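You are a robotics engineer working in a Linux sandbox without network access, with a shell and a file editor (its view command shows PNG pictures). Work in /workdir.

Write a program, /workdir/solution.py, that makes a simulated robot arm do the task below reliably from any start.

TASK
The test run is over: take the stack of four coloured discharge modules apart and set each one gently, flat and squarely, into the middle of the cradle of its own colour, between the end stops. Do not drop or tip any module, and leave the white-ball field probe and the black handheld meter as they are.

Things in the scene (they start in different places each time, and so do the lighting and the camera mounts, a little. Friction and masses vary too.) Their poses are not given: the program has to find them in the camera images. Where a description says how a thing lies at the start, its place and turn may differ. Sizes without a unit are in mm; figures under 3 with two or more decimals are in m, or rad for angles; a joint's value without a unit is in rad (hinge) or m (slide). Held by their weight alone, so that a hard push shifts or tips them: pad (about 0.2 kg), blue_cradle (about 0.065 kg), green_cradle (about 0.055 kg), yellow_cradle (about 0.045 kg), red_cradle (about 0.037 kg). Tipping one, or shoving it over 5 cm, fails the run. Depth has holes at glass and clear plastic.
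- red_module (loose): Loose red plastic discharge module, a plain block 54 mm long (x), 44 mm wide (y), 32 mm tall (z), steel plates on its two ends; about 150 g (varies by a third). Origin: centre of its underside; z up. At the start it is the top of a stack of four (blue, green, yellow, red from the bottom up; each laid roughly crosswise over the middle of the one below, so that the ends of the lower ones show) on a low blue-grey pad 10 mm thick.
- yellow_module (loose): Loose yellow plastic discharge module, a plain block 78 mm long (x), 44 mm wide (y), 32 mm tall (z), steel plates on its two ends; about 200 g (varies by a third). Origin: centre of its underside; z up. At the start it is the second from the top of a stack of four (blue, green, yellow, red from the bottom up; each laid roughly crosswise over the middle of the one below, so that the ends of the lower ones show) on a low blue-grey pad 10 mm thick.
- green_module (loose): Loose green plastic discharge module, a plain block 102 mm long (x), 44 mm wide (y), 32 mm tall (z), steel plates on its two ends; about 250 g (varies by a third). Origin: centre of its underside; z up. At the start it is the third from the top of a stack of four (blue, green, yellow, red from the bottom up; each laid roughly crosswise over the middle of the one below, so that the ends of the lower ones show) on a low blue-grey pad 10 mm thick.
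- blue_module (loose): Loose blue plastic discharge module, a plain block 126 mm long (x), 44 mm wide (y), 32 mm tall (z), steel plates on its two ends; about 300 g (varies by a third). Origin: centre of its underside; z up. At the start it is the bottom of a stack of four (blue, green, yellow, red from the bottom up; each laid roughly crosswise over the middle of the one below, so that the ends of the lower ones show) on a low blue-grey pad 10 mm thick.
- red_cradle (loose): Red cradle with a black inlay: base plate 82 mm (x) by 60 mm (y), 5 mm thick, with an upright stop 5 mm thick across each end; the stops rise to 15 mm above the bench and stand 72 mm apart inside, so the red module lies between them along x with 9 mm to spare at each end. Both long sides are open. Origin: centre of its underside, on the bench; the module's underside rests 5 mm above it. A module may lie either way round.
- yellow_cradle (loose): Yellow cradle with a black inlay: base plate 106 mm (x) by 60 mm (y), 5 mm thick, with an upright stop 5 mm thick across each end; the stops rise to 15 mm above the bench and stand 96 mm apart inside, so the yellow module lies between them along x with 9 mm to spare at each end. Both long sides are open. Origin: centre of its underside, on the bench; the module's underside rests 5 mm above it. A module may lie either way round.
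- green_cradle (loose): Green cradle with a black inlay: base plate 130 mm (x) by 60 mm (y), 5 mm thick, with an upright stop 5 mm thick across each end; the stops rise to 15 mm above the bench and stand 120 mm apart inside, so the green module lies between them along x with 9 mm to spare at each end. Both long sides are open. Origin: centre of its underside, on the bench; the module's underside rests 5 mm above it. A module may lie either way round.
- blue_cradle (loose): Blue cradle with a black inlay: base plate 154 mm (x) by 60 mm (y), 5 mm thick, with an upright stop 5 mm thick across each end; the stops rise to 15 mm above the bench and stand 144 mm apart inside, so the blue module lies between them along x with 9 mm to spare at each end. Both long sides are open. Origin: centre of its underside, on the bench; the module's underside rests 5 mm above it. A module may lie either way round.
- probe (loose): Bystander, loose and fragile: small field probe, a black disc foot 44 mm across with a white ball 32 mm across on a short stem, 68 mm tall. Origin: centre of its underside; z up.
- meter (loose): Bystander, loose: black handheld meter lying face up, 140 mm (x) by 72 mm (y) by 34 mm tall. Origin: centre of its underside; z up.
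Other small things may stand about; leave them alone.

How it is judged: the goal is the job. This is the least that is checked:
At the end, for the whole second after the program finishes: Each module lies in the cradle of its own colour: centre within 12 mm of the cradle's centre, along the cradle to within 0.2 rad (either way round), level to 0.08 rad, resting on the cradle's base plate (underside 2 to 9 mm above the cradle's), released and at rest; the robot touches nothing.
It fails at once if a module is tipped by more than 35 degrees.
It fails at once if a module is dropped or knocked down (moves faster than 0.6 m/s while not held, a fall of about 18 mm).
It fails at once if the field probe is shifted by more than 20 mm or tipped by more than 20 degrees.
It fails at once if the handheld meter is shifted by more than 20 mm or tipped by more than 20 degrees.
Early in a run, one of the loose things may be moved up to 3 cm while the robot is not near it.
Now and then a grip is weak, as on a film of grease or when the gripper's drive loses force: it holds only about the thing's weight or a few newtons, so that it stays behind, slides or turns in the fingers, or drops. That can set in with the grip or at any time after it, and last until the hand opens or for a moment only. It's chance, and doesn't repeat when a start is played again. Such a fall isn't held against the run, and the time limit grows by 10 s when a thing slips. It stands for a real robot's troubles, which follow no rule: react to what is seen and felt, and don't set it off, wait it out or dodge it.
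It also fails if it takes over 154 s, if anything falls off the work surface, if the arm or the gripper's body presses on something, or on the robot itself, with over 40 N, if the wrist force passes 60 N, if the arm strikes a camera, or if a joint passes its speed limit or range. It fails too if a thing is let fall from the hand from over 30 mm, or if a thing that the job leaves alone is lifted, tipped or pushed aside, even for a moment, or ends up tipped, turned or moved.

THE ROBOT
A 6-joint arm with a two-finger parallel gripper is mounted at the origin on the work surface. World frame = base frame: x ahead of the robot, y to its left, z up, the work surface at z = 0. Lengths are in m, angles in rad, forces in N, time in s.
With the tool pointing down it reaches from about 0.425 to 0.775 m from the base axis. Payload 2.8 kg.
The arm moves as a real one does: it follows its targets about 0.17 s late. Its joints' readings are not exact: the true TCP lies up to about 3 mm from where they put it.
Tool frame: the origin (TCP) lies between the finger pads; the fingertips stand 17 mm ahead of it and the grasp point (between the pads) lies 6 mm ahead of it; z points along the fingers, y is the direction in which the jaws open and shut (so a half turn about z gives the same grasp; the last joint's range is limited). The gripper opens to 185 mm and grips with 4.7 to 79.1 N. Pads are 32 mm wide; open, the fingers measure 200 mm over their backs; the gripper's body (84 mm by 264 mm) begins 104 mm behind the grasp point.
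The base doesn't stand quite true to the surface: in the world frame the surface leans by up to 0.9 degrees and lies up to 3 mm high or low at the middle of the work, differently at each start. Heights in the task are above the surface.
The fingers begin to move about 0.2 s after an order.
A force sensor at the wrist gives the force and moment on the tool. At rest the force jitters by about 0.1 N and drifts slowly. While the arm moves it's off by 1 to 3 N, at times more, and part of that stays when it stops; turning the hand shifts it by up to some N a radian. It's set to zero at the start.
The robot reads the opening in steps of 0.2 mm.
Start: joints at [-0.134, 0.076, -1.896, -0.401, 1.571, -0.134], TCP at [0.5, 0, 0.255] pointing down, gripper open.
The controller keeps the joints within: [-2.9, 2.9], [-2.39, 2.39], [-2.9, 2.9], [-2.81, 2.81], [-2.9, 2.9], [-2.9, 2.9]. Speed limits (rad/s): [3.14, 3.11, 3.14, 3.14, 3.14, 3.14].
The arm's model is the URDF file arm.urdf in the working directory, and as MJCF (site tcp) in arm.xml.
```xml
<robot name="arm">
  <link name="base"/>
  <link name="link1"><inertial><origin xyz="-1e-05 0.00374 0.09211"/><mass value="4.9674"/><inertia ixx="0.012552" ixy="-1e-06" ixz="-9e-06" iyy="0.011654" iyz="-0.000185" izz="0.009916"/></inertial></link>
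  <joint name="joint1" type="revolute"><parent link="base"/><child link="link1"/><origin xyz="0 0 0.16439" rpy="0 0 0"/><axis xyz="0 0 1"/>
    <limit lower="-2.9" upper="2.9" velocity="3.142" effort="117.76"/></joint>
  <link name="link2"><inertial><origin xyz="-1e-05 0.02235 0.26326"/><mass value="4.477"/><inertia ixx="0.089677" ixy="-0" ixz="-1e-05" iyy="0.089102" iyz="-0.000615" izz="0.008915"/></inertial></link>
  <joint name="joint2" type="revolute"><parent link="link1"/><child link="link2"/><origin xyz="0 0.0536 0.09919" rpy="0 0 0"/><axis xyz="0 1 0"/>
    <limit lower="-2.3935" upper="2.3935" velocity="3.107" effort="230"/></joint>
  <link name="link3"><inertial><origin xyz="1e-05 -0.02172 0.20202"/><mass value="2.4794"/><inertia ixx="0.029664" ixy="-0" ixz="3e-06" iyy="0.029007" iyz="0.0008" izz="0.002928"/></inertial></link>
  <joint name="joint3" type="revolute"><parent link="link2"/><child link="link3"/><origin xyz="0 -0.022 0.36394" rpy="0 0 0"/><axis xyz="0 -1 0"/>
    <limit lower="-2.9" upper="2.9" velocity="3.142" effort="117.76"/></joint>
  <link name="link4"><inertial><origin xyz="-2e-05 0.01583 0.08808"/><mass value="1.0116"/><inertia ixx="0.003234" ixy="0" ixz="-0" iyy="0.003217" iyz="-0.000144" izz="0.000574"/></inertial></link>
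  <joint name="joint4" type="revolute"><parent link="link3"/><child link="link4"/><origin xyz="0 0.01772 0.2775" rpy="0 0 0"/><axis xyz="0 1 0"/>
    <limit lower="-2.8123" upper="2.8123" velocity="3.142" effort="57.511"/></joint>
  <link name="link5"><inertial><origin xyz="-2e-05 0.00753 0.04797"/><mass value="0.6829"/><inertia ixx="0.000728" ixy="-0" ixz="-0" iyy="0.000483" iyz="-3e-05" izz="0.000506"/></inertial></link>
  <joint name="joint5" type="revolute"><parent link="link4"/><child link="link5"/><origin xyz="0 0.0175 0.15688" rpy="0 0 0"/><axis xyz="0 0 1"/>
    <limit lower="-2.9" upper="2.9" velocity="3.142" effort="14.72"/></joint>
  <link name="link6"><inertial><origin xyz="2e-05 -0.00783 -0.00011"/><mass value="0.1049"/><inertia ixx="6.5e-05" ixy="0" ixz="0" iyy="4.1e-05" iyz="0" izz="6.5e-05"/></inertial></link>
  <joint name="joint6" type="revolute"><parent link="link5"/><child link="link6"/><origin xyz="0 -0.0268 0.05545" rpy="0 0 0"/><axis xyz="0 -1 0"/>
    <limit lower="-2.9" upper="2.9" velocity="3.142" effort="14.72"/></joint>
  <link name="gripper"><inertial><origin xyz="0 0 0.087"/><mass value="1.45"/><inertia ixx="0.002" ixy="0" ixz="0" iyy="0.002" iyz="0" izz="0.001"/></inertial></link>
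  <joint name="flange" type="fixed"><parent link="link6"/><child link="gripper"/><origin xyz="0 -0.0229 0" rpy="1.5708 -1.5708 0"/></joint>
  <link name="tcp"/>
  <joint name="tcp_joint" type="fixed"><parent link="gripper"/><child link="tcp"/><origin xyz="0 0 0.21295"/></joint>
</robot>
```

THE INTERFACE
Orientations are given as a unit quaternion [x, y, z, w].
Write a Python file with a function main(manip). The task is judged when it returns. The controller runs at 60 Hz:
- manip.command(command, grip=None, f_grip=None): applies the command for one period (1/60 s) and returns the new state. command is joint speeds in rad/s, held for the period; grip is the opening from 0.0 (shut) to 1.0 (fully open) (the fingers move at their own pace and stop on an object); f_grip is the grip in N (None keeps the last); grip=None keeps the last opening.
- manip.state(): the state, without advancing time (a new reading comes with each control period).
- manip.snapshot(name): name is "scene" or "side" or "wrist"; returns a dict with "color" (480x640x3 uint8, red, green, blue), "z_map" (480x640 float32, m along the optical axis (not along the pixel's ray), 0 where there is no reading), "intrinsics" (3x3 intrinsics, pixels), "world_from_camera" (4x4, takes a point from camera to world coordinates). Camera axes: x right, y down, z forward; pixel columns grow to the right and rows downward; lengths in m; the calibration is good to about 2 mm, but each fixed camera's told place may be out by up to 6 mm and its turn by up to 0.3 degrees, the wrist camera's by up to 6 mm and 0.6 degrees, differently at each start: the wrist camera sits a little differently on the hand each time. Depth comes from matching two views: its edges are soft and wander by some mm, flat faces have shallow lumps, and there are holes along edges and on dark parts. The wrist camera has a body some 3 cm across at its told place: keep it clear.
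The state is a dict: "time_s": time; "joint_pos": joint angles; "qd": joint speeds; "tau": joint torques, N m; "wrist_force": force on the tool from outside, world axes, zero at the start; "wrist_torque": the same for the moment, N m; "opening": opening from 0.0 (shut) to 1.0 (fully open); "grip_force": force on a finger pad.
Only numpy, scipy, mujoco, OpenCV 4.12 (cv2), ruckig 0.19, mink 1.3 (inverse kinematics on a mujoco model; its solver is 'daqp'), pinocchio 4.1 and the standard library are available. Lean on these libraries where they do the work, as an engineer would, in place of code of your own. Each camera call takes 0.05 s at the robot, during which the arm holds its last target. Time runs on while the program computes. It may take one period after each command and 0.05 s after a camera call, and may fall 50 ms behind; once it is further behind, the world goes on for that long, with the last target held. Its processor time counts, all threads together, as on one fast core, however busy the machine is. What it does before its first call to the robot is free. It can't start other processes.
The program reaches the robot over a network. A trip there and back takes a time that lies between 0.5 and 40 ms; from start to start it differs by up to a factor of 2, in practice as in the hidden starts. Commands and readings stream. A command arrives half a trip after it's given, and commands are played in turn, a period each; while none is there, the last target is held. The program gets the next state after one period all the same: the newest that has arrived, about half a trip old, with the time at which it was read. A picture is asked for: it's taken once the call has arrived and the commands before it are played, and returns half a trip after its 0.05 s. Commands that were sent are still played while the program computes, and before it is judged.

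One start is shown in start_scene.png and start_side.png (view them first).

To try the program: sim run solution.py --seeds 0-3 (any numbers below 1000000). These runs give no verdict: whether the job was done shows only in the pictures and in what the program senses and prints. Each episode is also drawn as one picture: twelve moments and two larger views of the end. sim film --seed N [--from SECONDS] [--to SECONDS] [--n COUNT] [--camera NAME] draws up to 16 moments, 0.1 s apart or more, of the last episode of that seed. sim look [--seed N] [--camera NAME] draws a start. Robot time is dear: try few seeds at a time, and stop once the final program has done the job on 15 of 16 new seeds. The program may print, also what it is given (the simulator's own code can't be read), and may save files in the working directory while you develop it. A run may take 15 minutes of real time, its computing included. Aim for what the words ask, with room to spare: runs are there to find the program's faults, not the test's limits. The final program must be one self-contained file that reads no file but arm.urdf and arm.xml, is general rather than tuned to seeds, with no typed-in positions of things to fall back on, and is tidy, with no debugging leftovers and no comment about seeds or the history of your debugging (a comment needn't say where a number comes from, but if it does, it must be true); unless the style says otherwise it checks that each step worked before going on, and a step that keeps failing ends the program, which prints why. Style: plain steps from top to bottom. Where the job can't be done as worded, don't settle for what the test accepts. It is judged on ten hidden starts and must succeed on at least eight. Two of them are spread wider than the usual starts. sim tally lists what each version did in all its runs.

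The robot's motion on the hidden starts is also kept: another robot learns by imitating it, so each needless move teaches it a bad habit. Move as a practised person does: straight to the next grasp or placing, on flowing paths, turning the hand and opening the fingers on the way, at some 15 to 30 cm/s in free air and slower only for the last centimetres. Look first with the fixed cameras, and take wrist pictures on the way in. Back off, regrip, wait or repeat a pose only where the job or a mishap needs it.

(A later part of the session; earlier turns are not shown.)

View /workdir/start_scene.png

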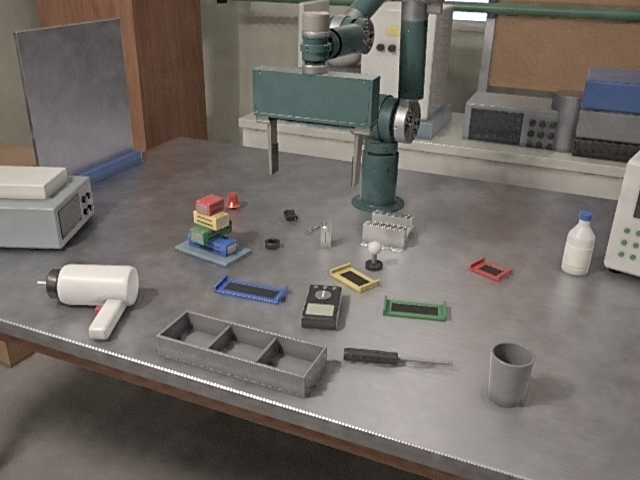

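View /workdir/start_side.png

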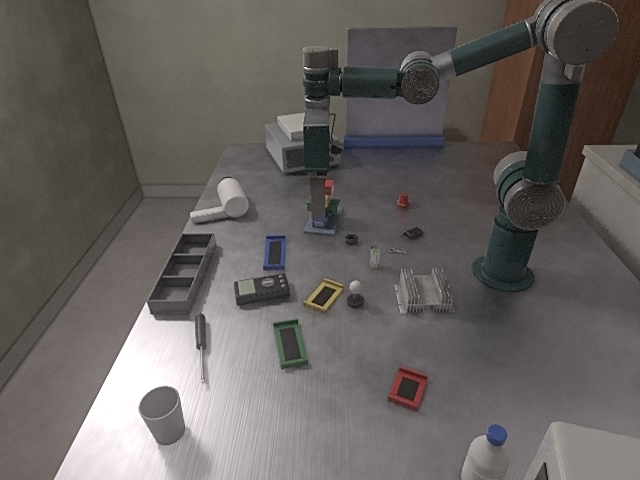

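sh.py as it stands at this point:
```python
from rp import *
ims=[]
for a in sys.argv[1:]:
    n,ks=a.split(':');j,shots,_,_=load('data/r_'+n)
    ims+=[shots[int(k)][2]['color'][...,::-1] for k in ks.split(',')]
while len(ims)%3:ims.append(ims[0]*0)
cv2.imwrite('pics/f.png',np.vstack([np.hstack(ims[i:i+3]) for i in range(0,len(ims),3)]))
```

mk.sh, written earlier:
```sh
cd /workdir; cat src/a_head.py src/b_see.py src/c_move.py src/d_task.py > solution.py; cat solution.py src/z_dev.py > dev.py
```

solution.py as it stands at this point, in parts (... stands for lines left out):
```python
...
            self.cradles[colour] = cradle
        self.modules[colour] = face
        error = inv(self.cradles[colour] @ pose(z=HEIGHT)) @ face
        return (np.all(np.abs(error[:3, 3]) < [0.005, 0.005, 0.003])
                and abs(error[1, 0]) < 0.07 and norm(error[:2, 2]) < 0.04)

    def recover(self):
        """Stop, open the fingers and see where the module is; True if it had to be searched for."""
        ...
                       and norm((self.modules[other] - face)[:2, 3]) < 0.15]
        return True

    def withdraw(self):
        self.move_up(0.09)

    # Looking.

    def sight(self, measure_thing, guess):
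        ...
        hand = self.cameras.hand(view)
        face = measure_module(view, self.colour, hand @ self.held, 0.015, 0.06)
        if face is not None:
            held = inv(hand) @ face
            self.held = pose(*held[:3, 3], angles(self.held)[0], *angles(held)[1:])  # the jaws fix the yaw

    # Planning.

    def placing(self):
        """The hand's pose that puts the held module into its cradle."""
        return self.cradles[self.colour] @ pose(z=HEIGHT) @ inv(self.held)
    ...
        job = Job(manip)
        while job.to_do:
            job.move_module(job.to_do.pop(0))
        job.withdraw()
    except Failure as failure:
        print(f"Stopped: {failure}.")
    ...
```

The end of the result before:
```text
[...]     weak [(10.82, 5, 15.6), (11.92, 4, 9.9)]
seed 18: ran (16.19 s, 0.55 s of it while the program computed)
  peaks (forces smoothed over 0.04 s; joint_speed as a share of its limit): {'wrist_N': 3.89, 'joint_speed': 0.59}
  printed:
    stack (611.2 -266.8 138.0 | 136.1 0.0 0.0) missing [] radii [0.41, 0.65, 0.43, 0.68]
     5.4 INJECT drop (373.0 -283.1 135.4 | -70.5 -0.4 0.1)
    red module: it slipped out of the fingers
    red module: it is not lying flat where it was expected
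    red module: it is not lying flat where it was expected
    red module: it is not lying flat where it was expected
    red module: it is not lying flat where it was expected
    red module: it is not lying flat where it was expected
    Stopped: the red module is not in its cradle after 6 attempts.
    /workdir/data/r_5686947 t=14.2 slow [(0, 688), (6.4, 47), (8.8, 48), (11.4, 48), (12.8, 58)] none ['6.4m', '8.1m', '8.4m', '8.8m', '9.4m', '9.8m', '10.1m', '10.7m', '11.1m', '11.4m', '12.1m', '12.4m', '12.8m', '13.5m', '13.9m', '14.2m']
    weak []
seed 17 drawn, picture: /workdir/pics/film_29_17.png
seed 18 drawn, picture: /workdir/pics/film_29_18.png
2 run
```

```bash
cd /workdir; python sh.py 5686947:6,10,11; grep -E 'yellow|red' data/r_5723772.txt | head -24
```

View /workdir/pics/f.png

```text
  1.4 #3 module red (514.1 -138.1 138.0 | -29.9 -0.4 -0.1) d=(0.8 -0.8 -0.0 | -0.6 -0.4 -0.1)
  1.9 #4 module red (514.8 -138.4 137.9 | -31.0 -0.2 -0.2) d=(0.7 0.1 -0.1 | -1.1 0.1 -0.1)
  4.4 #5 cradle red (484.8 -349.9 4.6 | -111.1 0.0 0.0) d=(-2.6 4.3 -0.4 | 0.0 0.0 0.0)
  4.4 #5 module red (497.4 -293.8 165.0 | -92.5 0.3 -0.2) d=(-1.2 0.3 -1.4 | 1.0 0.5 -0.1)
  5.0 #6 module red None d=None
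  5.0 #6 cradle red (487.7 -349.4 4.3 | -110.7 0.0 0.0) d=(-1.5 2.5 -0.3 | 0.4 0.0 0.0)
  5.5 #7 module red None d=None
  8.5 #14 module red (533.8 -352.0 35.0 | -141.0 -3.7 -6.0) d=(-2.5 1.2 -1.6 | 2.0 -3.7 -6.0)
  9.8 #15 module red (533.9 -351.9 34.9 | -141.7 -3.8 -5.9) d=(-0.2 0.0 -0.1 | -0.7 -0.1 0.1)
 11.7 #16 cradle red (487.7 -346.7 4.5 | -106.0 0.0 0.0) d=(-2.5 -1.0 0.1 | 4.7 0.0 0.0)
 11.7 #16 module red (520.5 -346.5 95.5 | -128.0 -2.4 -3.7) d=(-0.0 -0.3 -1.3 | 1.5 -0.0 -0.1)
 12.3 #17 module red (491.4 -345.7 75.2 | -108.2 -0.2 0.1) d=(0.3 0.2 -3.6 | -1.3 0.3 0.1)
 12.3 #17 cradle red (487.2 -345.9 4.4 | -105.6 0.0 0.0) d=(-0.6 -0.7 -0.1 | 0.4 0.0 0.0)
 13.6 #18 module red (487.9 -345.5 36.4 | -105.2 0.0 -0.1) d=(-0.9 0.1 -0.1 | 0.4 0.0 -0.2)
 13.6 #18 cradle red (487.2 -346.2 4.3 | -106.3 0.0 0.0) d=(0.3 0.1 -0.1 | -0.7 0.0 0.0)
 15.2 #19 module yellow (516.5 -135.7 105.6 | -117.2 -0.2 -0.1) d=(-3.3 0.6 -0.4 | 2.7 -0.1 -0.4)
 15.7 #20 module yellow (515.8 -136.3 105.7 | -117.4 -0.3 0.1) d=(0.8 -0.3 0.1 | -0.2 -0.1 0.1)
 18.6 #21 cradle yellow (560.7 122.0 5.0 | -120.5 0.0 0.0) d=(-3.0 -1.0 -0.0 | -0.3 0.0 0.0)
 18.6 #21 module yellow (563.6 122.0 104.8 | -120.5 0.1 -0.4) d=(-0.0 -0.4 -1.2 | -0.6 0.3 -0.3)
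 19.1 #22 module yellow (562.7 125.6 36.8 | -120.5 -0.5 -0.2) d=(1.5 -1.2 -42.8 | -0.3 -1.0 -0.4)
 19.1 #22 cradle yellow (560.0 122.0 4.9 | -119.6 0.0 0.0) d=(0.4 -0.6 -0.1 | 0.8 0.0 0.0)
 19.8 #23 module yellow (565.1 132.0 36.8 | -118.4 -0.3 -0.1) d=(-6.1 -1.7 -4.7 | 1.9 0.2 0.1)
 19.8 #23 cradle yellow (564.6 128.1 4.9 | -122.4 0.0 0.0) d=(-7.7 1.0 -0.0 | -2.8 0.0 0.0)
 20.2 #24 module yellow (564.9 132.1 36.8 | -118.3 -0.2 -0.1) d=(0.1 -0.3 -0.0 | 0.0 0.1 -0.0)
```

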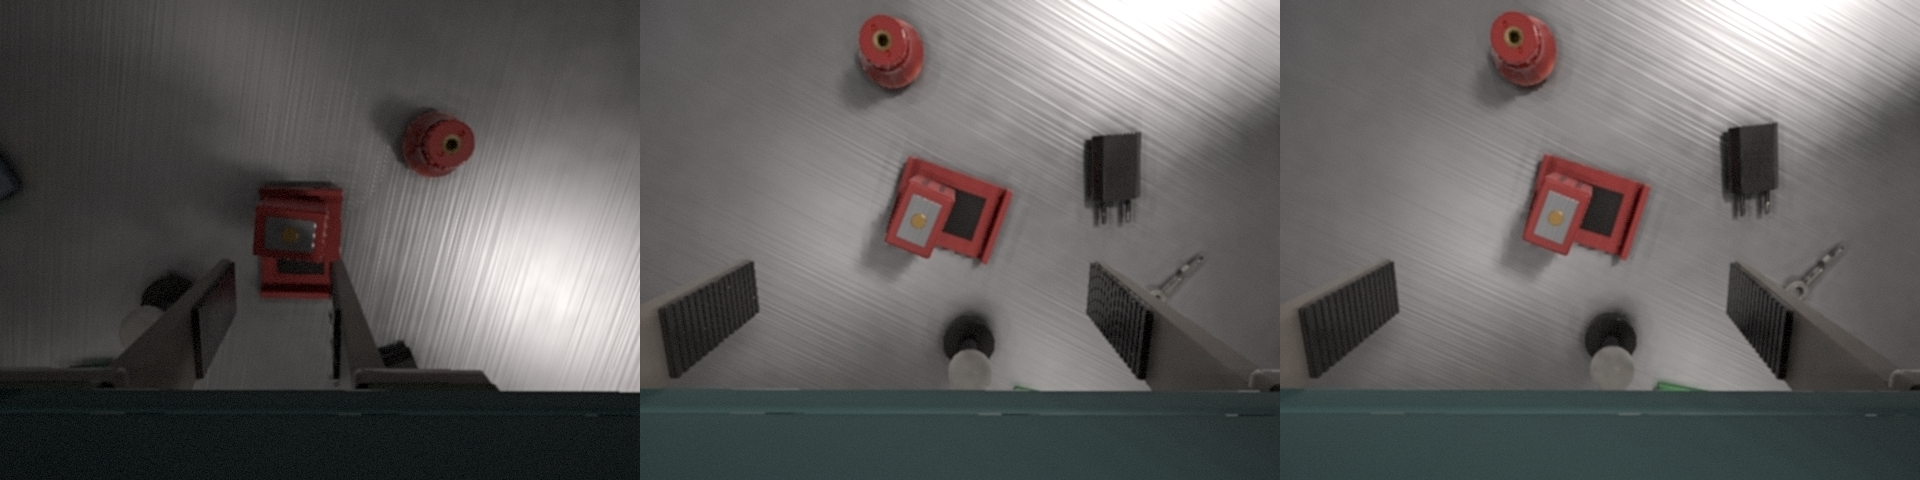

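```bash
cd /workdir; python - <<'E'
def rep(a,b):
    global s
    assert a in s,a
    s=s.replace(a,b)
s=open('src/d_task.py').read()
rep('''            held = inv(hand) @ face
            self.held = pose(*held[:3, 3], angles(self.held)[0], *angles(held)[1:])  # the jaws fix the yaw
''','''            held = inv(hand) @ face
            if held[2, 3] < -FINGERTIP - 0.008:
                raise Mishap("it is below the fingertips")
            jaw_yaw = angles(self.held)[0]
            self.held = pose(*held[:3, 3], jaw_yaw, *angles(held)[1:])
''')
rep('''        return (np.all(np.abs(error[:3, 3]) < [0.005, 0.005, 0.003])
                and abs(error[1, 0]) < 0.07 and norm(error[:2, 2]) < 0.04)
''','''        turn, tilt = abs(error[1, 0]), norm(error[:2, 2])
        print(f"{colour} module: {1000 * norm(error[:2, 3]):.1f} mm off the middle of its cradle, "
              f"turned {turn:.3f} rad, tilted {tilt:.3f} rad")
        return np.all(np.abs(error[:3, 3]) < [0.005, 0.005, 0.003]) and turn < 0.07 and tilt < 0.04
''')
rep('''    def withdraw(self):
        self.move_up(0.09)

''','')
rep("job.withdraw()","job.move_up(PLATE + HEIGHT + HOVER)")
open('src/d_task.py','w').write(s)
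E
sh mk.sh; cat solution.py | sed -n 1,420p; awk 'length>105{print FILENAME": "FNR": "length}' solution.py
```

```bash
cd /workdir; sed -n '420,$p' solution.py
```

```text
"""Take a stack of four modules apart and set each one into the cradle of its colour.

All poses are 4x4 matrices in the bench frame: the world frame, tilted and lifted so that
the work surface is z = 0. The hand frame sits at the grasp point, with z up along the
fingers and y across the jaws. Lengths are in m.
"""
import os
from collections import deque, namedtuple
from functools import partial
from itertools import product
from math import dist

import cv2
import mink
import mujoco
import numpy as np
import ruckig
from numpy.linalg import inv, norm
from scipy.spatial.distance import cdist
from scipy.spatial.transform import Rotation

cv2.setNumThreads(1)

# The things.
COLOURS = ("red", "yellow", "green", "blue")  # from the top of the stack down
LENGTH = {"red": 0.054, "yellow": 0.078, "green": 0.102, "blue": 0.126}
HUE = {"red": 1, "yellow": 22, "green": 61, "blue": 113}  # OpenCV's scale, 0 to 180
HUE_SPREAD = {"red": 10, "yellow": 10, "green": 20, "blue": 12}
WIDTH, HEIGHT = 0.044, 0.032  # of a module
PAD, PLATE, STOP = 0.010, 0.005, 0.015  # heights of the pad, a cradle's plate and its stops

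# The robot.
DT = 1 / 60
STROKE = 0.185
FINGERTIP = 0.011  # below the grasp point
BODY = 0.104  # the gripper's body begins this far above the grasp point
FINGER_FRONT, PAD_TOP = 0.014, 0.0555  # hand x of the fingers' front, hand z of the pads' top
WORK_CENTRE = np.array([0.55, 0.0, 0.0])


class Failure(Exception):
    """The job cannot go on."""


class Mishap(Exception):
    """A step went wrong, and the module has to be fetched again."""


def pose(x=0.0, y=0.0, z=0.0, yaw=0.0, pitch=0.0, roll=0.0):
    T = np.eye(4)
    T[:3, :3] = Rotation.from_euler("ZYX", [yaw, pitch, roll]).as_matrix()
    T[:3, 3] = x, y, z
    return T


def angles(T):
    """Yaw, pitch and roll of a pose."""
    return Rotation.from_matrix(T[:3, :3]).as_euler("ZYX")


def apply(T, points):
    return np.einsum("ij,...j->...i", T[:3, :3], points) + T[:3, 3]


def plane_pose(point, normal):
    """The pose at a point whose z axis is tilted onto the normal."""
    T = pose(*point)
    T[:3, :3] = Rotation.align_vectors([normal], [[0, 0, 1]])[0].as_matrix()
    return T


def fit_plane(points, tolerances):
    """Fit z = a x + b y + c, narrowing onto the inliers; gives the plane's pose at x = y = 0."""
    A = np.c_[points[:, :2], np.ones(len(points))]
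    fit = np.array([0, 0, np.median(points[:, 2])])
    for tolerance in tolerances:
        inliers = np.abs(points[:, 2] - A @ fit) < tolerance
        if inliers.sum() > 10:
            fit = np.linalg.lstsq(A[inliers], points[inliers, 2], rcond=None)[0]
    return plane_pose([0, 0, fit[2]], [-fit[0], -fit[1], 1])


# ---------------------------------------------------------------- seeing

# A thing as the cameras see it, in a frame on its main face: the boxes it is made of
# (x0, x1, half width, z0, z1), the half sizes of its black inlay, and the heights between
# which a pixel may belong to it.
Shape = namedtuple("Shape", "colour boxes inlay low high")
# A found pose, the share of the thing that was in sight, and how well that part agreed.
Match = namedtuple("Match", "pose seen agreement")


def module_shape(colour):
    half = LENGTH[colour] / 2
    return Shape(colour, [(-half, half, WIDTH / 2, -0.014, 0)], None, -0.014, 0.012)


def cradle_shape(colour):
    inner = LENGTH[colour] / 2 + 0.009
    outer = inner + 0.005
    boxes = [(-outer, outer, 0.03, -PLATE, 0), (-outer, -inner, 0.03, 0, STOP - PLATE),
             (inner, outer, 0.03, 0, STOP - PLATE)]
    return Shape(colour, boxes, (inner - 0.012, 0.017), -0.03, 0.019)


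class View:
    """One picture, with its camera's pose."""

    def __init__(self, shot, camera, gains=(1, 1, 1)):
        self.K, self.camera, self.depth = shot["intrinsics"], camera, shot["z_map"]
        self.image = cv2.transform(shot["color"], np.diag(gains).astype(float))
        # The nearest depth round each pixel: this closes small holes and covers soft edges.
        self.nearest = cv2.erode(np.where(self.depth > 0, self.depth, np.float32(99)),
                                 np.ones((5, 5), np.uint8))

    def points(self, step, colour=None):
        """Every step-th pixel that is not on a jump in depth: its point and its colour."""
        keep = ((self.depth > 0) & (self.depth < 1.03 * self.nearest))[::step, ::step]
        image = np.ascontiguousarray(self.image[::step, ::step])
        if colour:
            keep &= colour_strength(image, colour) > 0.11
        v, u = np.nonzero(keep)
        z = self.depth[v * step, u * step]
        rays = np.c_[(u * step - self.K[0, 2]) / self.K[0, 0],
                     (v * step - self.K[1, 2]) / self.K[1, 1], np.ones(len(z))]
        return apply(self.camera, rays * z[:, None]), image[v, u]

    def flatten(self, face, half, cell):
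        """Resample onto a grid in a plane: the colours, and the heights (exact and from the
        nearest depth) above the plane of what is seen there."""
        nx, ny = np.ceil(np.asarray(half) / cell).astype(int)
        T = inv(self.camera) @ face
        H = self.K @ T[:3, [0, 1, 3]] @ [[cell, 0, -nx * cell], [0, cell, -ny * cell], [0, 0, 1]]
        size = (2 * nx + 1, 2 * ny + 1)
        image = cv2.warpPerspective(self.image, H, size,
                                    flags=cv2.WARP_INVERSE_MAP | cv2.INTER_LINEAR)
        plane = H[2, 0] * np.arange(size[0]) + H[2, 1] * np.arange(size[1])[:, None] + H[2, 2]
        heights = []
        for depth in (self.depth, self.nearest):
            z = cv2.warpPerspective(depth, H, size, flags=cv2.WARP_INVERSE_MAP | cv2.INTER_NEAREST)
            heights.append(inv(T)[2, 3] * (1 - np.where((z > 0) & (z < 10), z, np.nan) / plane))
        return image, *heights


def colour_strength(image, colour):
    """Saturation of the pixels of the colour's hue, damped in the dark; 0 for the others."""
    hue, saturation, value = cv2.split(cv2.cvtColor(image, cv2.COLOR_RGB2HSV).astype(np.float32))
    right_hue = np.abs((hue - HUE[colour] + 90) % 180 - 90) <= HUE_SPREAD[colour]
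    return right_hue * saturation / 255 * value / (value + 60)


def evidence(view, shape, face, half, cell):
    """For each grid cell: +1 if it looks like the thing, -1 if not, 0 if it is hidden."""
    image, _, near_height = view.flatten(face, half, cell)
    strength = colour_strength(image, shape.colour)
    visible = near_height < shape.high
    strength[near_height < shape.low] = 0
    strong = strength[visible & (strength > 0.08)]
    limit = np.clip(0.5 * np.median(strong), 0.06, 0.18) if strong.size else 0.08
    return (np.clip(2 * (strength / limit - 1), -1, 1) * visible).astype(np.float32)


def silhouette(shape, eye, yaw, half, cell):
    """What the turned shape covers on the grid of its face, seen from the point eye."""
    nx, ny = np.ceil(np.asarray(half) / cell).astype(int)
    canvas = np.zeros((3 * (2 * ny + 1), 3 * (2 * nx + 1)), np.uint8)
    turn = np.array([[np.cos(yaw), np.sin(yaw)], [-np.sin(yaw), np.cos(yaw)]])

    def fill(x0, x1, y, z0, z1, value):
        p = np.array([(a, b, c) for a in (x0, x1) for b in (-y, y) for c in (z0, z1)])
        flat = eye[:2] + (p[:, :2] @ turn - eye[:2]) * eye[2] / (eye[2] - p[:, 2:])
        pixels = np.round(16 * (3 * (flat / cell + [nx, ny]) + 1)).astype(np.int32)
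        cv2.fillConvexPoly(canvas, cv2.convexHull(pixels), value, shift=4)

    main, *stops = shape.boxes
    fill(*main, 128)  # the side faces are shaded or patterned and count by half
    fill(*main[:3], 0, 0, 255)
    if shape.inlay:
        fill(-shape.inlay[0], *shape.inlay, 0, 0, 0)
    for stop in stops:
        fill(*stop, 255)
    small = cv2.resize(canvas, (2 * nx + 1, 2 * ny + 1), interpolation=cv2.INTER_AREA)
    return small.astype(np.float32) / 255


def peak(values, i):
    """The index i of a maximum, refined between its neighbours."""
    if not 0 < i < len(values) - 1:
        return i
    a, b, c = values[i - 1:i + 2]
    return i + 0.5 * (a - c) / min(a - 2 * b + c, -1e-9)


def match(view, shape, face, reach, turn, cell):
    """Slide the shape by up to reach and turn it by up to turn, in the plane of its face,
    to where it fits the picture best."""
    eye = (inv(face) @ view.camera)[:3, 3]
    _, x, y = shape.boxes[0][:3]
    sine = np.sin(min(turn, np.pi / 2))
    half = np.minimum([x + y * sine, y + x * sine], np.hypot(x, y)) + 0.016
    field = evidence(view, shape, face, half + reach, cell)
    yaws = np.linspace(-turn, turn, 2 * max(3, int(np.ceil(turn * x / (1.5 * cell)))) + 1)
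    masks = [silhouette(shape, eye, yaw, half, cell) for yaw in yaws]
    scores = np.array([cv2.matchTemplate(field, mask, cv2.TM_CCORR) for mask in masks])
    k, i, j = np.unravel_index(scores.argmax(), scores.shape)
    found = face @ pose((peak(scores[k, i], j) - scores.shape[2] // 2) * cell,
                        (peak(scores[k, :, j], i) - scores.shape[1] // 2) * cell, 0,
                        np.interp(peak(scores.max(axis=(1, 2)), k), range(len(yaws)), yaws))
    inside = masks[k] > 0.75
    window = field[i:i + inside.shape[0], j:j + inside.shape[1]]
    hits, misses = (window[inside] > 0).sum(), (window[inside] < 0).sum()
    spill = (window[masks[k] == 0] > 0).sum()
    return Match(found, (hits + misses) / inside.sum(), hits / (hits + misses + spill + 1))


def height_grid(view, face, half):
    """Depth points over a rectangle round a face's centre, in the face's frame."""
    cell = 0.002
    height = view.flatten(face, half, cell)[1]
    i, j = np.nonzero(np.abs(height) < 0.012)
    return np.c_[(j - height.shape[1] // 2) * cell, (i - height.shape[0] // 2) * cell, height[i, j]]


def fine_match(view, shape, face, least_seen):
    found = match(view, shape, face, 0.005, 0.05, 0.001)
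    return found.pose if found.agreement > 0.7 and found.seen > least_seen else None


def measure_cradle(view, colour, guess, reach=0.05, turn=0.35):
    """The top of a cradle's plate near a guess; None if it is not there. Its height is taken
    from the bench round it, as a held module hides most of the plate."""
    shape = cradle_shape(colour)
    face = match(view, shape, guess, reach, turn, 0.002).pose
    half = np.array(shape.boxes[0][1:3])
    points = height_grid(view, face @ pose(z=-PLATE), half + 0.03)
    bench = points[np.any(np.abs(points[:, :2]) > half + 0.008, axis=1), 2]
    if len(bench) < 50:
        return None
    return fine_match(view, shape, face @ pose(z=np.median(bench)), 0.1)


def measure_module(view, colour, guess, reach=0.045, turn=0.45):
    """The top face of a module near a guess, whatever its height and tilt; None if it is
    not there. The face is the largest upward plane of the module's colour."""
    points = view.points(4, colour)[0]
    points = apply(inv(guess), points[points[:, 2] > STOP + 0.006])
    points = points[(norm(points[:, :2], axis=1) < LENGTH[colour] / 2 + reach)
                    & (np.abs(points[:, 2]) < 0.05)]
    if len(points) < 25:
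        return None
    triples = points[np.random.default_rng(0).integers(len(points), size=(60, 3))]
    normals = np.cross(triples[:, 1] - triples[:, 0], triples[:, 2] - triples[:, 0])
    normals *= np.sign(normals[:, 2:]) / (norm(normals, axis=1, keepdims=True) + 1e-12)
    on_plane = np.abs(np.einsum("kj,knj->kn", normals, points - triples[:, :1])) < 0.002
    k = np.argmax(on_plane.sum(axis=1) * (normals[:, 2] > 0.7))
    if normals[k, 2] <= 0.7:
        return None
    face = guess @ plane_pose([0, 0, triples[k, 0] @ normals[k] / normals[k, 2]], normals[k])
    face = match(view, module_shape(colour), face, reach, turn, 0.002).pose
    points = height_grid(view, face, [LENGTH[colour] / 2 - 0.005, WIDTH / 2 - 0.005])
    if len(points) < 40:
        return None
    return fine_match(view, module_shape(colour), face @ fit_plane(points, (0.006, 0.003, 0.002)), 0.25)


class Cameras:
    """The three cameras, brought into agreement with the bench and with the hand."""

    def __init__(self, manip, world_from_hand):
        self.manip = manip
        shots = {name: manip.snapshot(name) for name in ("scene", "side", "wrist")}
        planes, self.gains = {}, {}
        for name, shot in shots.items():
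            points, colours = View(shot, shot["world_from_camera"]).points(5)
            points -= WORK_CENTRE
            bench = np.all(np.abs(points) < [0.3, 0.45, 0.025], axis=1)
            planes[name] = pose(*WORK_CENTRE) @ fit_plane(points[bench], (0.012, 0.006, 0.003, 0.003))
            grey = np.median(colours[bench], axis=0)
            self.gains[name] = grey.mean() / grey
        normal = planes["scene"][:3, 2] + planes["side"][:3, 2]

        # The wrist camera is turned to see the bench level, then moved to see the fingers
        # where they are. After that it gives the bench's height.
        wrist = shots["wrist"]
        told = wrist["world_from_camera"]
        camera = told.copy()
        camera[:3, :3] = (Rotation.align_vectors([normal], [planes["wrist"][:3, 2]])[0].as_matrix()
                          @ told[:3, :3])
        mount = inv(world_from_hand) @ camera
        mount[:3, 3] -= self.finger_offset(View(wrist, mount).points(1)[0])
        self.mount, self.wrist_fix = mount, inv(told) @ world_from_hand @ mount
        centre = (told @ self.wrist_fix @ inv(told) @ planes["wrist"])[:3, 3]
        self.bench = plane_pose(centre, normal) @ pose(*-WORK_CENTRE)
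        self.fixed = {name: pose(*WORK_CENTRE) @ inv(planes[name]) @ shots[name]["world_from_camera"]
                      for name in ("scene", "side")}
        self.first_views = [self.view(name, shot) for name, shot in shots.items()]

    @staticmethod
    def finger_offset(points):
        """How far the wide open fingers appear from their true place in the hand frame."""
        points = points[(np.abs(points[:, 2] - 0.03) < 0.05) & (np.abs(points[:, 1]) > 0.08)]
        offset = np.zeros(3)
        for tolerance in (0.008, 0.004, 0.002):
            x, y, z = (points - offset).T
            depth = np.abs(y) - STROKE / 2
            beside_pad = np.abs(z - 0.025) < 0.02
            pads = beside_pad & (np.abs(x) < 0.008) & (np.abs(depth) < tolerance)
            if min((pads & (y > 0)).sum(), (pads & (y < 0)).sum()) < 50:
                raise Failure("the wrist camera does not see both fingers")
            offset[1] += (np.median(y[pads & (y > 0)]) + np.median(y[pads & (y < 0)])) / 2
            depth = np.abs(points[:, 1] - offset[1]) - STROKE / 2
            fronts = beside_pad & (np.abs(depth - 0.005) < 0.002) & (np.abs(x - FINGER_FRONT) < 0.009)
            ledges = (np.abs(depth - 0.0013) < 0.0006) & (np.abs(x) < 0.008) & (np.abs(z - PAD_TOP) < 0.009)
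            if min(fronts.sum(), ledges.sum()) < 20:
                raise Failure("the wrist camera does not see the fingers' edges")
            offset[0] += np.median(x[fronts]) - FINGER_FRONT
            offset[2] += np.median(z[ledges]) - PAD_TOP
        return offset

    def view(self, name, shot):
        camera = (inv(self.bench) @ shot["world_from_camera"] @ self.wrist_fix if name == "wrist"
                  else self.fixed[name])
        return View(shot, camera, self.gains[name])

    def look(self, name):
        return self.view(name, self.manip.snapshot(name))

    def look_all(self):
        return [self.look(name) for name in ("scene", "side", "wrist")]

    def hand(self, wrist_view):
        """Where the hand was when the picture was taken."""
        return wrist_view.camera @ inv(self.mount)


def patches(views, colour, low, high):
    """The densest places of a colour, within reach and between two heights: (x, y, top) of each."""
    points = np.vstack([view.points(2, colour)[0] for view in views])
    radius = norm(points[:, :2], axis=1)
    points = points[(radius > 0.28) & (radius < 0.88) & (points[:, 0] > 0)
                    & (points[:, 2] > low) & (points[:, 2] < high)]
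    cells = ((points[:, :2] + 0.9) / 0.01).astype(int)
    grid = np.zeros((181, 181), np.float32)
    grid[cells[:, 0], cells[:, 1]] = 1
    density = cv2.GaussianBlur(grid, (0, 0), 2.5)
    for _ in range(6):
        i, j = np.unravel_index(density.argmax(), density.shape)
        near = norm(cells - [i, j], axis=1) < 3.5
        if density[i, j] < 0.1 or not near.any():
            return
        yield *points[near, :2].mean(axis=0), np.percentile(points[near, 2], 85)
        cv2.circle(density, (int(j), int(i)), 7, 0, -1)


def best_match(views, shape, guess, reach, turn, cell):
    """The pose from the view that shows the thing best, and the vote of all views for it."""
    matches = [match(view, shape, guess, reach, turn, cell) for view in views]
    votes = [m.seen * m.agreement ** 2 for m in matches]
    return matches[np.argmax(votes)].pose, sum(votes)


def search(views, shape, places):
    """The level pose that fits best among rough places (x, y, z); None if none fits."""
    best, best_vote = None, 0.3
    for place in places:
        face, _ = best_match(views, shape, pose(*place), 0.05, np.pi / 2, 0.004)
        face, vote = best_match(views, shape, face, 0.025, 0.15, 0.002)
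        if vote > best_vote:
            best, best_vote = face, vote
        if vote > 1.0:
            break
    return best


def find_cradle(views, colour):
    places = ((x, y, PLATE) for x, y, top in patches(views, colour, -0.01, 0.045) if top < STOP + 0.007)
    return search(views, cradle_shape(colour), places)


def find_module(views, colour, near, first_views, stack):
    """A module that has fallen near a point. Things of its colour that stood apart from the
    stack in the first views are passed over."""
    heights = STOP + 0.009, 0.16
    others = [p[:2] for p in patches(first_views, colour, *heights) if dist(p[:2], stack) > 0.1]
    places = (p for p in patches(views, colour, *heights)
              if dist(p[:2], near) < 0.35 and all(dist(p[:2], other) > 0.04 for other in others))
    return search(views, module_shape(colour), places)


def stack_from(face, colours):
    """The top faces of modules that lie crosswise, from the given face down."""
    return {colour: face @ pose(z=-k * HEIGHT, yaw=k * np.pi / 2) for k, colour in enumerate(colours)}


def find_stack(views):
    """The top faces of the stacked modules. The long bottom one tells which way they lie."""
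    top = PAD + 4 * HEIGHT
    red = search(views, module_shape("red"),
                 ((x, y, top) for x, y, _ in patches(views, "red", top - 0.02, top + 0.015)))
    if red is None:
        raise Failure("the stack is not in sight")
    blue, _ = best_match(views, module_shape("blue"), pose(*red[:2, 3], PAD + HEIGHT),
                         0.025, np.pi / 2, 0.004)
    crosswise = pose(*red[:3, 3], angles(blue)[0] + np.pi / 2)
    red, _ = best_match(views, module_shape("red"), crosswise, 0.025, 0.6, 0.002)
    return stack_from(red, COLOURS)


def find_clutter(views, stack):
    """Points on whatever stands on the bench besides the stack, one per cubic centimetre."""
    points = np.vstack([view.points(2)[0] for view in views])
    radius = norm(points[:, :2], axis=1)
    points = points[(points[:, 2] > 0.02) & (points[:, 2] < 0.21) & (radius > 0.2) & (radius < 0.98)
                    & (norm(points[:, :2] - stack, axis=1) > 0.075)]
    cells = (points / 0.01 + [100, 100, 0]).astype(int) @ [40000, 200, 1]
    _, first, counts = np.unique(cells, return_index=True, return_counts=True)
    return points[first[counts >= 2]]


# ---------------------------------------------------------------- moving
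solution.py: 313: 108
```

```text
# ---------------------------------------------------------------- moving

SPEED, RISE_SPEED, TURN_SPEED = 0.27, 0.22, 1.8  # m/s, m/s, rad/s
JOINT_SPEED = 2.6  # rad/s
GRIP_FORCE = 20.0  # N; low enough that a module gives way in the fingers before the wrist is overloaded
LAG = 0.25  # s from an order to the reading that shows it
TIME_LIMIT = 150.0  # s
HAND_FROM_TCP = pose(z=0.006, roll=np.pi)


class Axes:
    """Coordinates that run to their goal together, jerk-limited. The goal may change under way."""

    def __init__(self, position, acceleration):
        self.generator = ruckig.Ruckig(len(position), DT)
        self.now, self.next = ruckig.InputParameter(len(position)), ruckig.OutputParameter(len(position))
        self.rest_at(position)
        self.now.max_acceleration = acceleration
        self.now.max_jerk = [8 * a for a in acceleration]
        self.aim(position, acceleration)

    @property
    def position(self):
        return np.array(self.now.current_position)

    def aim(self, goal, speed, end_speed=0.0):
        self.arrived = False
        self.now.control_interface = ruckig.ControlInterface.Position
        self.now.synchronization = ruckig.Synchronization.Phase
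        self.now.target_position, self.now.max_velocity = list(np.round(goal, 6)), list(speed)
        self.now.target_velocity = [end_speed] * len(goal)

    def brake(self):
        self.arrived = False
        self.now.control_interface = ruckig.ControlInterface.Velocity
        self.now.synchronization = ruckig.Synchronization.No
        self.now.target_velocity = [0.0] * len(self.position)

    def rest_at(self, position):
        self.now.current_position = list(np.round(position, 6))
        self.now.current_velocity = self.now.current_acceleration = [0.0] * len(position)

    def halt(self, position):
        self.rest_at(position)
        self.aim(position, self.now.max_velocity)

    def step(self):
        self.arrived = self.generator.update(self.now, self.next) == ruckig.Result.Finished
        self.next.pass_to_input(self.now)
        if self.arrived and not any(self.now.target_velocity):
            self.rest_at(self.position)  # Ruckig cannot plan a move that is mere rounding error


class Arm:
    """Moves the hand. Its height and its sweep (radius, bearing, yaw, pitch, roll) have
    separate goals, so that rising, crossing and sinking blend into one path."""

    def __init__(self, manip):
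        self.manip, self.state = manip, manip.state()
        model = mujoco.MjModel.from_xml_path(
            os.path.join(os.path.dirname(os.path.abspath(__file__)), "arm.xml"))
        self.target, self.reading = mink.Configuration(model), mink.Configuration(model)
        self.target.update(self.state["joint_pos"])
        self.task = mink.FrameTask("tcp", "site", position_cost=1.0, orientation_cost=0.3)
        self.limits = [mink.ConfigurationLimit(model, min_distance_from_limits=0.05)]
        self.forces = deque([0.0], maxlen=40)
        self.squeezes = deque([0.0], maxlen=3)
        self.opening = None
        self.stand_on(np.eye(4))

    def stand_on(self, bench):
        """Work in the given bench frame from now on."""
        self.bench = bench
        hand = self.hand()
        self.height = Axes([hand[2, 3]], [0.9])
        self.sweep = Axes(self.polar(hand), [0.8, 1.5, 5.0, 3.0, 3.0])

    @staticmethod
    def polar(hand):
        return np.r_[np.hypot(*hand[:2, 3]), np.arctan2(hand[1, 3], hand[0, 3]), angles(hand)]

    def hand(self):
        """Where the joint readings put the hand."""
        self.reading.update(self.state["joint_pos"])
        tcp = self.reading.get_transform_frame_to_world("tcp", "site").as_matrix()
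        return inv(self.bench) @ tcp @ HAND_FROM_TCP

    @property
    def z(self):
        return self.height.position[0]

    @property
    def gap(self):
        return self.state["opening"] * STROKE

    def fingers(self, gap):
        self.opening = gap / STROKE

    def sweep_goal(self, hand):
        """The sweep of a hand pose, its yaw wound so that the last joint is nearest its middle."""
        goal = self.polar(hand)
        goal[2] = goal[1] + (goal[2] - goal[1] + np.pi) % (2 * np.pi) - np.pi
        return goal

    def sweep_to(self, hand):
        goal = self.sweep_goal(hand)
        radius = (goal[0] + self.sweep.position[0]) / 2
        way = np.abs(goal - self.sweep.position)[:2] * [1, radius]
        outward, around = SPEED * np.maximum(way / max(norm(way), 1e-6), 0.4)
        self.sweep.aim(goal, [outward, around / radius, TURN_SPEED, 0.8, 0.8])

    def height_to(self, z, speed=RISE_SPEED, end_speed=0.0):
        self.height.aim([z], [speed], end_speed)

    def route(self, hand):
        """Points (x, y) along the sweep from here to a hand pose."""
        radius, bearing = np.linspace(self.sweep.position[:2], self.polar(hand)[:2], 24).T
        return radius[:, None] * np.c_[np.cos(bearing), np.sin(bearing)]

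    def left_to(self, hand):
        """How much sweep is left to a hand pose; a turn counts by what it moves a module's end."""
        left = self.sweep_goal(hand) - self.sweep.position
        return norm(left * [1, self.sweep.position[0], 0.06, 0.06, 0.06])

    def tick(self):
        """Advance by one control period."""
        if self.state["time_s"] > TIME_LIMIT:
            raise Failure("the time is up")
        self.height.step()
        self.sweep.step()
        radius, bearing, *turns = self.sweep.position
        hand = pose(radius * np.cos(bearing), radius * np.sin(bearing), self.z, *turns)
        self.task.set_target(mink.SE3.from_matrix(self.bench @ hand @ inv(HAND_FROM_TCP)))
        speeds = mink.solve_ik(self.target, [self.task], DT, "daqp", 1e-8, limits=self.limits)
        speeds /= max(1.0, np.abs(speeds).max() / JOINT_SPEED)
        self.target.integrate_inplace(speeds, DT)
        self.state = self.manip.command(speeds, self.opening, GRIP_FORCE)
        self.forces.append(self.state["wrist_force"][2])
        self.squeezes.append(self.state["grip_force"])

    def wait(self, seconds):
        for _ in range(round(seconds / DT)):
            self.tick()

    def stop_sinking(self):
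        """Take the target back up to where the lagging hand is."""
        self.height.halt([self.hand()[2, 3]])

    def stop(self):
        """Brake, and let the arm catch up with its target. A descent is cut off at once."""
        self.height.brake()
        if self.z < self.hand()[2, 3] - 0.003:
            self.stop_sinking()
        self.sweep.brake()
        while not (self.height.arrived and self.sweep.arrived):
            self.tick()
        self.wait(LAG)

    def push(self):
        """How much the upward force on the hand has just grown."""
        return np.mean(list(self.forces)[-2:]) - np.median(self.forces)

    def grip_is_weak(self):
        return max(self.squeezes) < 0.9 * GRIP_FORCE


# ---------------------------------------------------------------- handling

ATTEMPTS = 6  # for each module
HOVER = 0.06  # the hand comes in this far above a grasp or a placing
CLEARANCE = 0.034  # above things on the way; more than a module can slide in the fingers
DEEP, SHALLOW = 0.015, 0.006  # depths of the grasp point below a module's top
ENTRY_SPEED, LANDING_SPEED, TOUCH_SPEED = 0.07, 0.04, 0.008  # m/s

# The hand's pose relative to a module's top face, the module's size between the jaws,
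# and the gap to come in with.
Grasp = namedtuple("Grasp", "pose width gap")
USUAL_GRASP = Grasp(pose(z=-DEEP), WIDTH, WIDTH + 0.028)


def level(T):
    return pose(*T[:3, 3], angles(T)[0])


def hand_for(face, grasp):
    """The hand's pose for a grasp. It leans only a little along its wide body."""
    hand = face @ grasp.pose
    yaw, pitch, roll = angles(hand)
    return pose(*hand[:3, 3], yaw, np.clip(pitch, -0.6, 0.6), np.clip(roll, -0.25, 0.25))


def grasps(colour):
    """The ways to hold a module, best first: by its sides, or else by its ends, high enough
    for the fingertips to stay above a cradle's stops."""
    length = LENGTH[colour]
    room = length / 4 - 0.01
    for shift, depth, spare in product((0, room, -room), (DEEP, SHALLOW), (0.028, 0.012)):
        yield Grasp(pose(shift, 0, -depth), WIDTH, WIDTH + spare)
    for spare in (0.028, 0.012):
        yield Grasp(pose(0, 0, -SHALLOW, np.pi / 2), length, length + spare)


def count_under(hand, points, half_x, half_y, z):
    """How many points a box that comes down with the hand would meet; z is its underside."""
    p = apply(inv(hand), points)
    return np.sum((np.abs(p[:, 0]) < half_x) & (np.abs(p[:, 1]) < half_y) & (p[:, 2] > z))


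class Job:
    """What is known of the scene, and the steps that move one module."""

    def __init__(self, manip):
        self.arm = Arm(manip)
        self.cameras = Cameras(manip, self.arm.hand())
        self.arm.stand_on(self.cameras.bench)
        views = self.cameras.first_views
        self.modules = find_stack(views)  # their top faces
        self.cradles = {colour: find_cradle(views, colour) for colour in COLOURS}
        self.stack = self.modules["red"][:2, 3]
        self.clutter = find_clutter(views, self.stack)
        self.stacked = list(COLOURS)  # not yet approached
        self.to_do = list(COLOURS)
        self.colour = None  # of the module being moved
        self.grasp = USUAL_GRASP
        self.held = None  # its top face in the hand frame, while it is in the hand

    # The steps, in their order.

    def move_module(self, colour):
        self.colour, self.grasp, lost = colour, USUAL_GRASP, False
        for _ in range(ATTEMPTS):
            try:
                view = self.approach_module(lost)
                if self.is_seated(view):
                    return
                self.choose_grasp(view)
                self.grip_module()
                self.lift_module()
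                self.carry_to_cradle()
                self.set_into_cradle()
                self.let_go()
                if self.is_seated(self.cameras.look("wrist")):
                    return
                raise Mishap("it does not lie squarely in its cradle")
            except Mishap as mishap:
                print(f"{colour} module: {mishap}")
                lost = self.recover()
        raise Failure(f"the {colour} module is not in its cradle after {ATTEMPTS} attempts")

    def approach_module(self, lost):
        """Come in above the module and measure it on the way; gives the picture. A module that
        was lost is viewed from right above with the fingers wide, to see what lies beside it."""
        arm, colour = self.arm, self.colour
        face = self.handier(self.modules[colour], self.grasp.pose)
        if lost or arm.left_to(hand_for(face, self.grasp)) > 0.01:
            face = self.handier(face, USUAL_GRASP.pose)
            goal = level(face) @ USUAL_GRASP.pose
            gap = STROKE if lost else USUAL_GRASP.gap
            self.rise_for(goal, gap)
            arm.fingers(gap)
            self.cross_to(goal, gap, in_sight=-0.05)
            if lost:
                self.line_up(goal, gap)
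                self.wait(LAG)
        view, face = self.sight(partial(measure_module, turn=np.pi / 2 if lost else 0.45), face)
        if face is None:
            raise Mishap("it is not lying flat where it was expected")
        self.modules[colour] = face
        if colour in self.stacked:
            if not lost:
                self.modules.update(stack_from(face, self.stacked))
            self.stacked.remove(colour)
        return view

    def choose_grasp(self, view):
        """Take the first grasp that leaves room for the fingers beside the module, and for
        the gripper's body both there and at the cradle."""
        colour = self.colour
        if self.cameras.hand(view)[2, 3] - FINGERTIP < self.modules[colour][2, 3] + 0.025:
            return  # the fingers are still down at the module: the last grasp fits
        points = view.points(3)[0]
        x, y, z = apply(inv(self.modules[colour]), points).T
        beside = points[(z > -HEIGHT) & (z < 0.02) & (np.hypot(x, y) < 0.11)
                        & ((np.abs(x) > LENGTH[colour] / 2 + 0.004) | (np.abs(y) > WIDTH / 2 + 0.004))]
        seats = [] if self.cradles[colour] is None else [self.cradles[colour] @ pose(z=HEIGHT)]
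        for margin, grasp in product((0.008, 0.0), grasps(colour)):
            face = self.handier(self.modules[colour], grasp.pose)
            hand = hand_for(face, grasp)
            at_fingers = count_under(hand, beside, 0.019, grasp.gap / 2 + 0.012, -FINGERTIP - 0.002)
            at_body = sum(count_under(h, self.clutter, 0.042 + margin, 0.132 + margin, BODY - margin)
                          for h in [hand] + [seat @ grasp.pose for seat in seats])
            if at_fingers < 4 and at_body < 2:
                self.modules[colour], self.grasp = face, grasp
                return
        raise Failure(f"there is no room for the hand to take the {colour} module to its cradle")

    def grip_module(self):
        arm, colour, grasp = self.arm, self.colour, self.grasp
        arm.fingers(grasp.gap)
        while arm.gap > grasp.gap + 0.03:
            self.tick()
        self.sink_to(hand_for(self.modules[colour], grasp),
                     FINGERTIP - grasp.pose[2, 3] + 0.01, ENTRY_SPEED)
        face = measure_module(self.cameras.look("wrist"), colour, self.modules[colour], 0.012, 0.15)
        if face is None:
            raise Mishap("it is not between the fingers")
        self.modules[colour] = face
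        goal = hand_for(face, grasp)
        self.line_up(goal, grasp.gap)
        arm.height_to(goal[2, 3], ENTRY_SPEED)
        while not arm.height.arrived:
            self.tick()
            if arm.push() > 10:
                arm.stop_sinking()
                self.move_up(goal[2, 3] + HOVER)
                raise Failure(f"the fingers met something beside the {colour} module")

        arm.fingers(0)
        deadline = arm.state["time_s"] + 1.2
        while arm.gap > grasp.width + 0.001 and arm.state["time_s"] < deadline:
            self.tick()
        self.wait(0.07)
        if abs(arm.gap - grasp.width) > 0.003:
            raise Mishap(f"the fingers closed to {1000 * arm.gap:.0f} mm, not {1000 * grasp.width:.0f}")
        self.held = inv(grasp.pose)

    def lift_module(self):
        """Lift the module clear. If the grip is felt to weaken, leave it there to grip anew."""
        arm = self.arm
        if self.rise_for(self.aim_at_cradle(), self.grasp.width, give_up=arm.grip_is_weak):
            return
        arm.stop()
        self.check_hold(self.cameras.look("wrist"))
        rest = self.modules[self.colour] @ inv(self.held)
        if arm.hand()[2, 3] > rest[2, 3] + 0.0015:
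            self.touch_down(rest)
        self.let_go()
        raise Mishap("the grip was weak")

    def carry_to_cradle(self):
        """Cross to above the cradle and measure it on the way in. The hand keeps a little back,
        so that the camera sees past the module; further if the cradle is not made out."""
        colour = self.colour
        for back in (0.01, 0.05, 0.09):
            goal = pose(*level(self.aim_at_cradle())[:3, 0] * -back) @ self.placing()
            self.rise_for(goal, self.grasp.width)
            self.cross_to(goal, self.grasp.width, in_sight=-0.01)
            view, cradle = self.sight(measure_cradle, self.cradles[colour])
            if cradle is not None:
                self.cradles[colour] = cradle
                self.check_hold(view)
                return
            print(f"{colour} cradle: it is not where it was expected")
            if back > 0.01:
                self.cradles[colour] = None
        raise Failure(f"the {colour} cradle cannot be made out from above")

    def set_into_cradle(self):
        """Sink fast only while the fingertips would clear the module, should it fall out now."""
        colour = self.colour
        for attempt in range(3):
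            self.sink_to(self.placing(), DEEP + FINGERTIP + 0.002, LANDING_SPEED)
            view = self.cameras.look("wrist")
            self.check_hold(view)
            cradle = measure_cradle(view, colour, self.cradles[colour], 0.012, 0.1)
            if cradle is not None:
                self.cradles[colour] = cradle
            if cradle is not None or attempt > 0:
                self.line_up(self.placing(), self.grasp.width)
                if self.touch_down(self.placing()):
                    return
            print(f"{colour} module: the way into its cradle was not as measured")
            self.carry_to_cradle()
        raise Failure(f"the {colour} module does not go down into its cradle")

    def let_go(self):
        arm = self.arm
        self.modules[self.colour], self.held = arm.hand() @ self.held, None
        arm.fingers(self.grasp.width + 0.012)
        while arm.gap < self.grasp.width + 0.006:
            self.tick()

    def is_seated(self, view):
        """Whether the picture shows the module flat and square in the middle of its cradle."""
        colour = self.colour
        cradle = self.cradles[colour]
        if cradle is None or norm((self.modules[colour] - cradle)[:2, 3]) > 0.04:
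            return False
        face = measure_module(view, colour, self.modules[colour], 0.015, 0.15)
        if face is None:
            raise Mishap("it is not where it was left")
        cradle = measure_cradle(view, colour, cradle, 0.015, 0.15)
        if cradle is not None:
            self.cradles[colour] = cradle
        self.modules[colour] = face
        error = inv(self.cradles[colour] @ pose(z=HEIGHT)) @ face
        turn, tilt = abs(error[1, 0]), norm(error[:2, 2])
        print(f"{colour} module: {1000 * norm(error[:2, 3]):.1f} mm off the middle of its cradle, "
              f"turned {turn:.3f} rad, tilted {tilt:.3f} rad")
        return np.all(np.abs(error[:3, 3]) < [0.005, 0.005, 0.003]) and turn < 0.07 and tilt < 0.04

    def recover(self):
        """Stop, open the fingers and see where the module is; True if it had to be searched for."""
        arm, colour = self.arm, self.colour
        self.held = None
        arm.fingers(max(arm.gap, self.grasp.width + 0.012))
        arm.stop()
        face = measure_module(self.cameras.look("wrist"), colour, self.modules[colour], 0.02, 0.3)
        if face is not None:
            self.modules[colour] = face
            return False
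        find = partial(find_module, near=arm.hand()[:2, 3], first_views=self.cameras.first_views,
                       stack=self.stack)
        self.modules[colour] = face = self.look_around(find, "module")
        self.to_do += [other for other in COLOURS  # it may have struck these as it fell
                       if other != colour and other not in self.to_do
                       and norm((self.modules[other] - face)[:2, 3]) < 0.15]
        return True

    # Looking.

    def sight(self, measure_thing, guess):
        """A wrist picture and the pose of the thing in it, or None in place of the pose.
        A thing that the hand hides at first comes into view as the arm catches up."""
        for pause in (0, LAG):
            self.wait(pause)
            view = self.cameras.look("wrist")
            face = measure_thing(view, self.colour, guess)
            if face is not None:
                break
        return view, face

    def look_around(self, find, what):
        """Search with all cameras; if that fails, again with the hand higher up."""
        for z in (0.0, 0.18, 0.28):
            self.move_up(z)
            face = find(self.cameras.look_all(), self.colour)
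            if face is not None:
                return face
        raise Failure(f"the {self.colour} {what} is not in sight")

    def check_hold(self, view):
        """Measure how the module sits in the hand: it may have slid or turned."""
        hand = self.cameras.hand(view)
        face = measure_module(view, self.colour, hand @ self.held, 0.015, 0.06)
        if face is not None:
            held = inv(hand) @ face
            if held[2, 3] < -FINGERTIP - 0.008:
                raise Mishap("it is below the fingertips")
            jaw_yaw = angles(self.held)[0]
            self.held = pose(*held[:3, 3], jaw_yaw, *angles(held)[1:])

    # Planning.

    def placing(self):
        """The hand's pose that puts the held module into its cradle."""
        return self.cradles[self.colour] @ pose(z=HEIGHT) @ inv(self.held)

    def aim_at_cradle(self):
        """Find the cradle if need be, settle which way round the module goes in; gives the placing."""
        cradle = self.cradles[self.colour]
        if cradle is None:
            cradle = self.look_around(find_cradle, "cradle")
        self.cradles[self.colour] = self.handier(cradle, inv(self.held))
        return self.placing()

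    def handier(self, face, offset):
        """The face either way round: whichever needs less turning of a hand at face @ offset,
        by preference with the camera leading, and with the last joint well within its range."""
        way = face[:2, 3] - self.arm.hand()[:2, 3]

        def cost(option):
            _, bearing, yaw, _, _ = self.arm.sweep_goal(option @ offset)
            leading = way @ [np.cos(yaw), np.sin(yaw)] / max(norm(way), 0.15)
            return (abs(yaw - self.arm.sweep.position[2]) - 0.4 * leading
                    + 10 * max(0, abs(yaw - bearing) - 2.2))
        return min(face, face @ pose(yaw=np.pi), key=cost)

    def safe_heights(self, route, gap):
        """The height the hand needs at each point of a route, with its gap and what it holds."""
        points, reach, hang = [self.clutter], max(gap, self.arm.gap) / 2 + 0.01, FINGERTIP
        for colour, face in self.modules.items():
            x = LENGTH[colour] / 2
            outline = np.array([(a, b, 0) for a in (-x, 0, x) for b in (-WIDTH / 2, WIDTH / 2)])
            if colour == self.colour and self.held is not None:
                underside = apply(self.held, outline - [0, 0, HEIGHT])
                reach, hang = max(reach, norm(underside[:, :2], axis=1).max()), -underside[:, 2].min()
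            else:
                points.append(apply(face, outline))
        points = np.vstack(points)
        distance = cdist(route, points[:, :2])
        under_fingers = np.where(distance < reach + 0.04, points[:, 2], STOP).max(axis=1)
        under_body = np.where(distance < 0.17, points[:, 2], 0).max(axis=1)
        return np.maximum(under_fingers + hang, under_body - BODY) + CLEARANCE

    # Moving.

    def tick(self):
        self.arm.tick()
        if self.held is not None and self.arm.gap < self.grasp.width - 0.004:
            raise Mishap("it slipped out of the fingers")

    def wait(self, seconds):
        for _ in range(round(seconds / DT)):
            self.tick()

    def move_up(self, z):
        if z > self.arm.z:
            self.arm.height_to(z)
            while not self.arm.height.arrived:
                self.tick()
            self.wait(LAG)

    def rise_for(self, goal, gap, give_up=lambda: False):
        """Rise until the crossing to a goal can begin; False if it was given up."""
        arm = self.arm
        route = arm.route(goal)
        heights = self.safe_heights(route, gap)
        start = np.max(heights - 0.5 * norm(route - route[0], axis=1)) - 0.014
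        while arm.z < start and not give_up():
            arm.height_to(max(heights.max(), goal[2, 3] + HOVER))
            self.tick()
        return not give_up()

    def cross_to(self, goal, gap, in_sight):
        """Cross to above a goal, gliding down as the things on the way are passed. Returns as
        the hand slows down, once the goal lies beyond hand x = in_sight, towards the camera."""
        arm = self.arm
        route = arm.route(goal)
        heights = self.safe_heights(route, gap)
        arm.sweep_to(goal)
        while arm.left_to(goal) > 0.015:
            here = np.argmin(norm(route - arm.route(goal)[0], axis=1))
            z = max(heights[here:].max(), goal[2, 3] + HOVER)
            glide = (arm.z - z) / (arm.left_to(goal) / SPEED + 0.15)
            arm.height_to(z, RISE_SPEED if z >= arm.z else np.clip(glide, 0.03, RISE_SPEED))
            self.tick()
        arm.height_to(heights[-1], LANDING_SPEED)
        while (inv(level(arm.hand())) @ goal)[0, 3] < in_sight:
            self.tick()

    def sink_to(self, goal, above, end_speed):
        """Close in on a goal and sink to some way above it, to pass there at a low speed."""
        arm = self.arm
        arm.sweep_to(goal)
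        while arm.left_to(goal) > 0.015:
            self.tick()
        z = goal[2, 3] + above
        if arm.z > z + 0.01:
            arm.height_to(z, end_speed=-end_speed)
            while not arm.height.arrived:
                self.tick()

    def line_up(self, goal, gap):
        """Hold off the descent until the hand is over a goal and the fingers are at a gap."""
        arm = self.arm
        arm.sweep_to(goal)
        while arm.left_to(goal) > 0.004 or abs(arm.gap - gap) > 0.007:
            arm.height.brake()
            self.tick()

    def touch_down(self, goal):
        """Lower the module until it is felt to rest, or is pressed a little past where it
        should. False if it is stopped too high up."""
        arm, z = self.arm, goal[2, 3]
        arm.height_to(z - 0.0008, LANDING_SPEED)
        while arm.z > z - 0.0044:
            if arm.z < z - 0.0005:
                arm.height_to(z - 0.0045, TOUCH_SPEED)
            self.tick()
            above = arm.hand()[2, 3] - z
            if arm.push() > (3 if above < 0.003 else 7):
                arm.stop_sinking()
                return above < 0.004
        return True


def main(manip):
    try:
        job = Job(manip)
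        while job.to_do:
            job.move_module(job.to_do.pop(0))
        job.move_up(PLATE + HEIGHT + HOVER)
    except Failure as failure:
        print(f"Stopped: {failure}.")
    else:
        print("All four modules lie in their cradles.")
```

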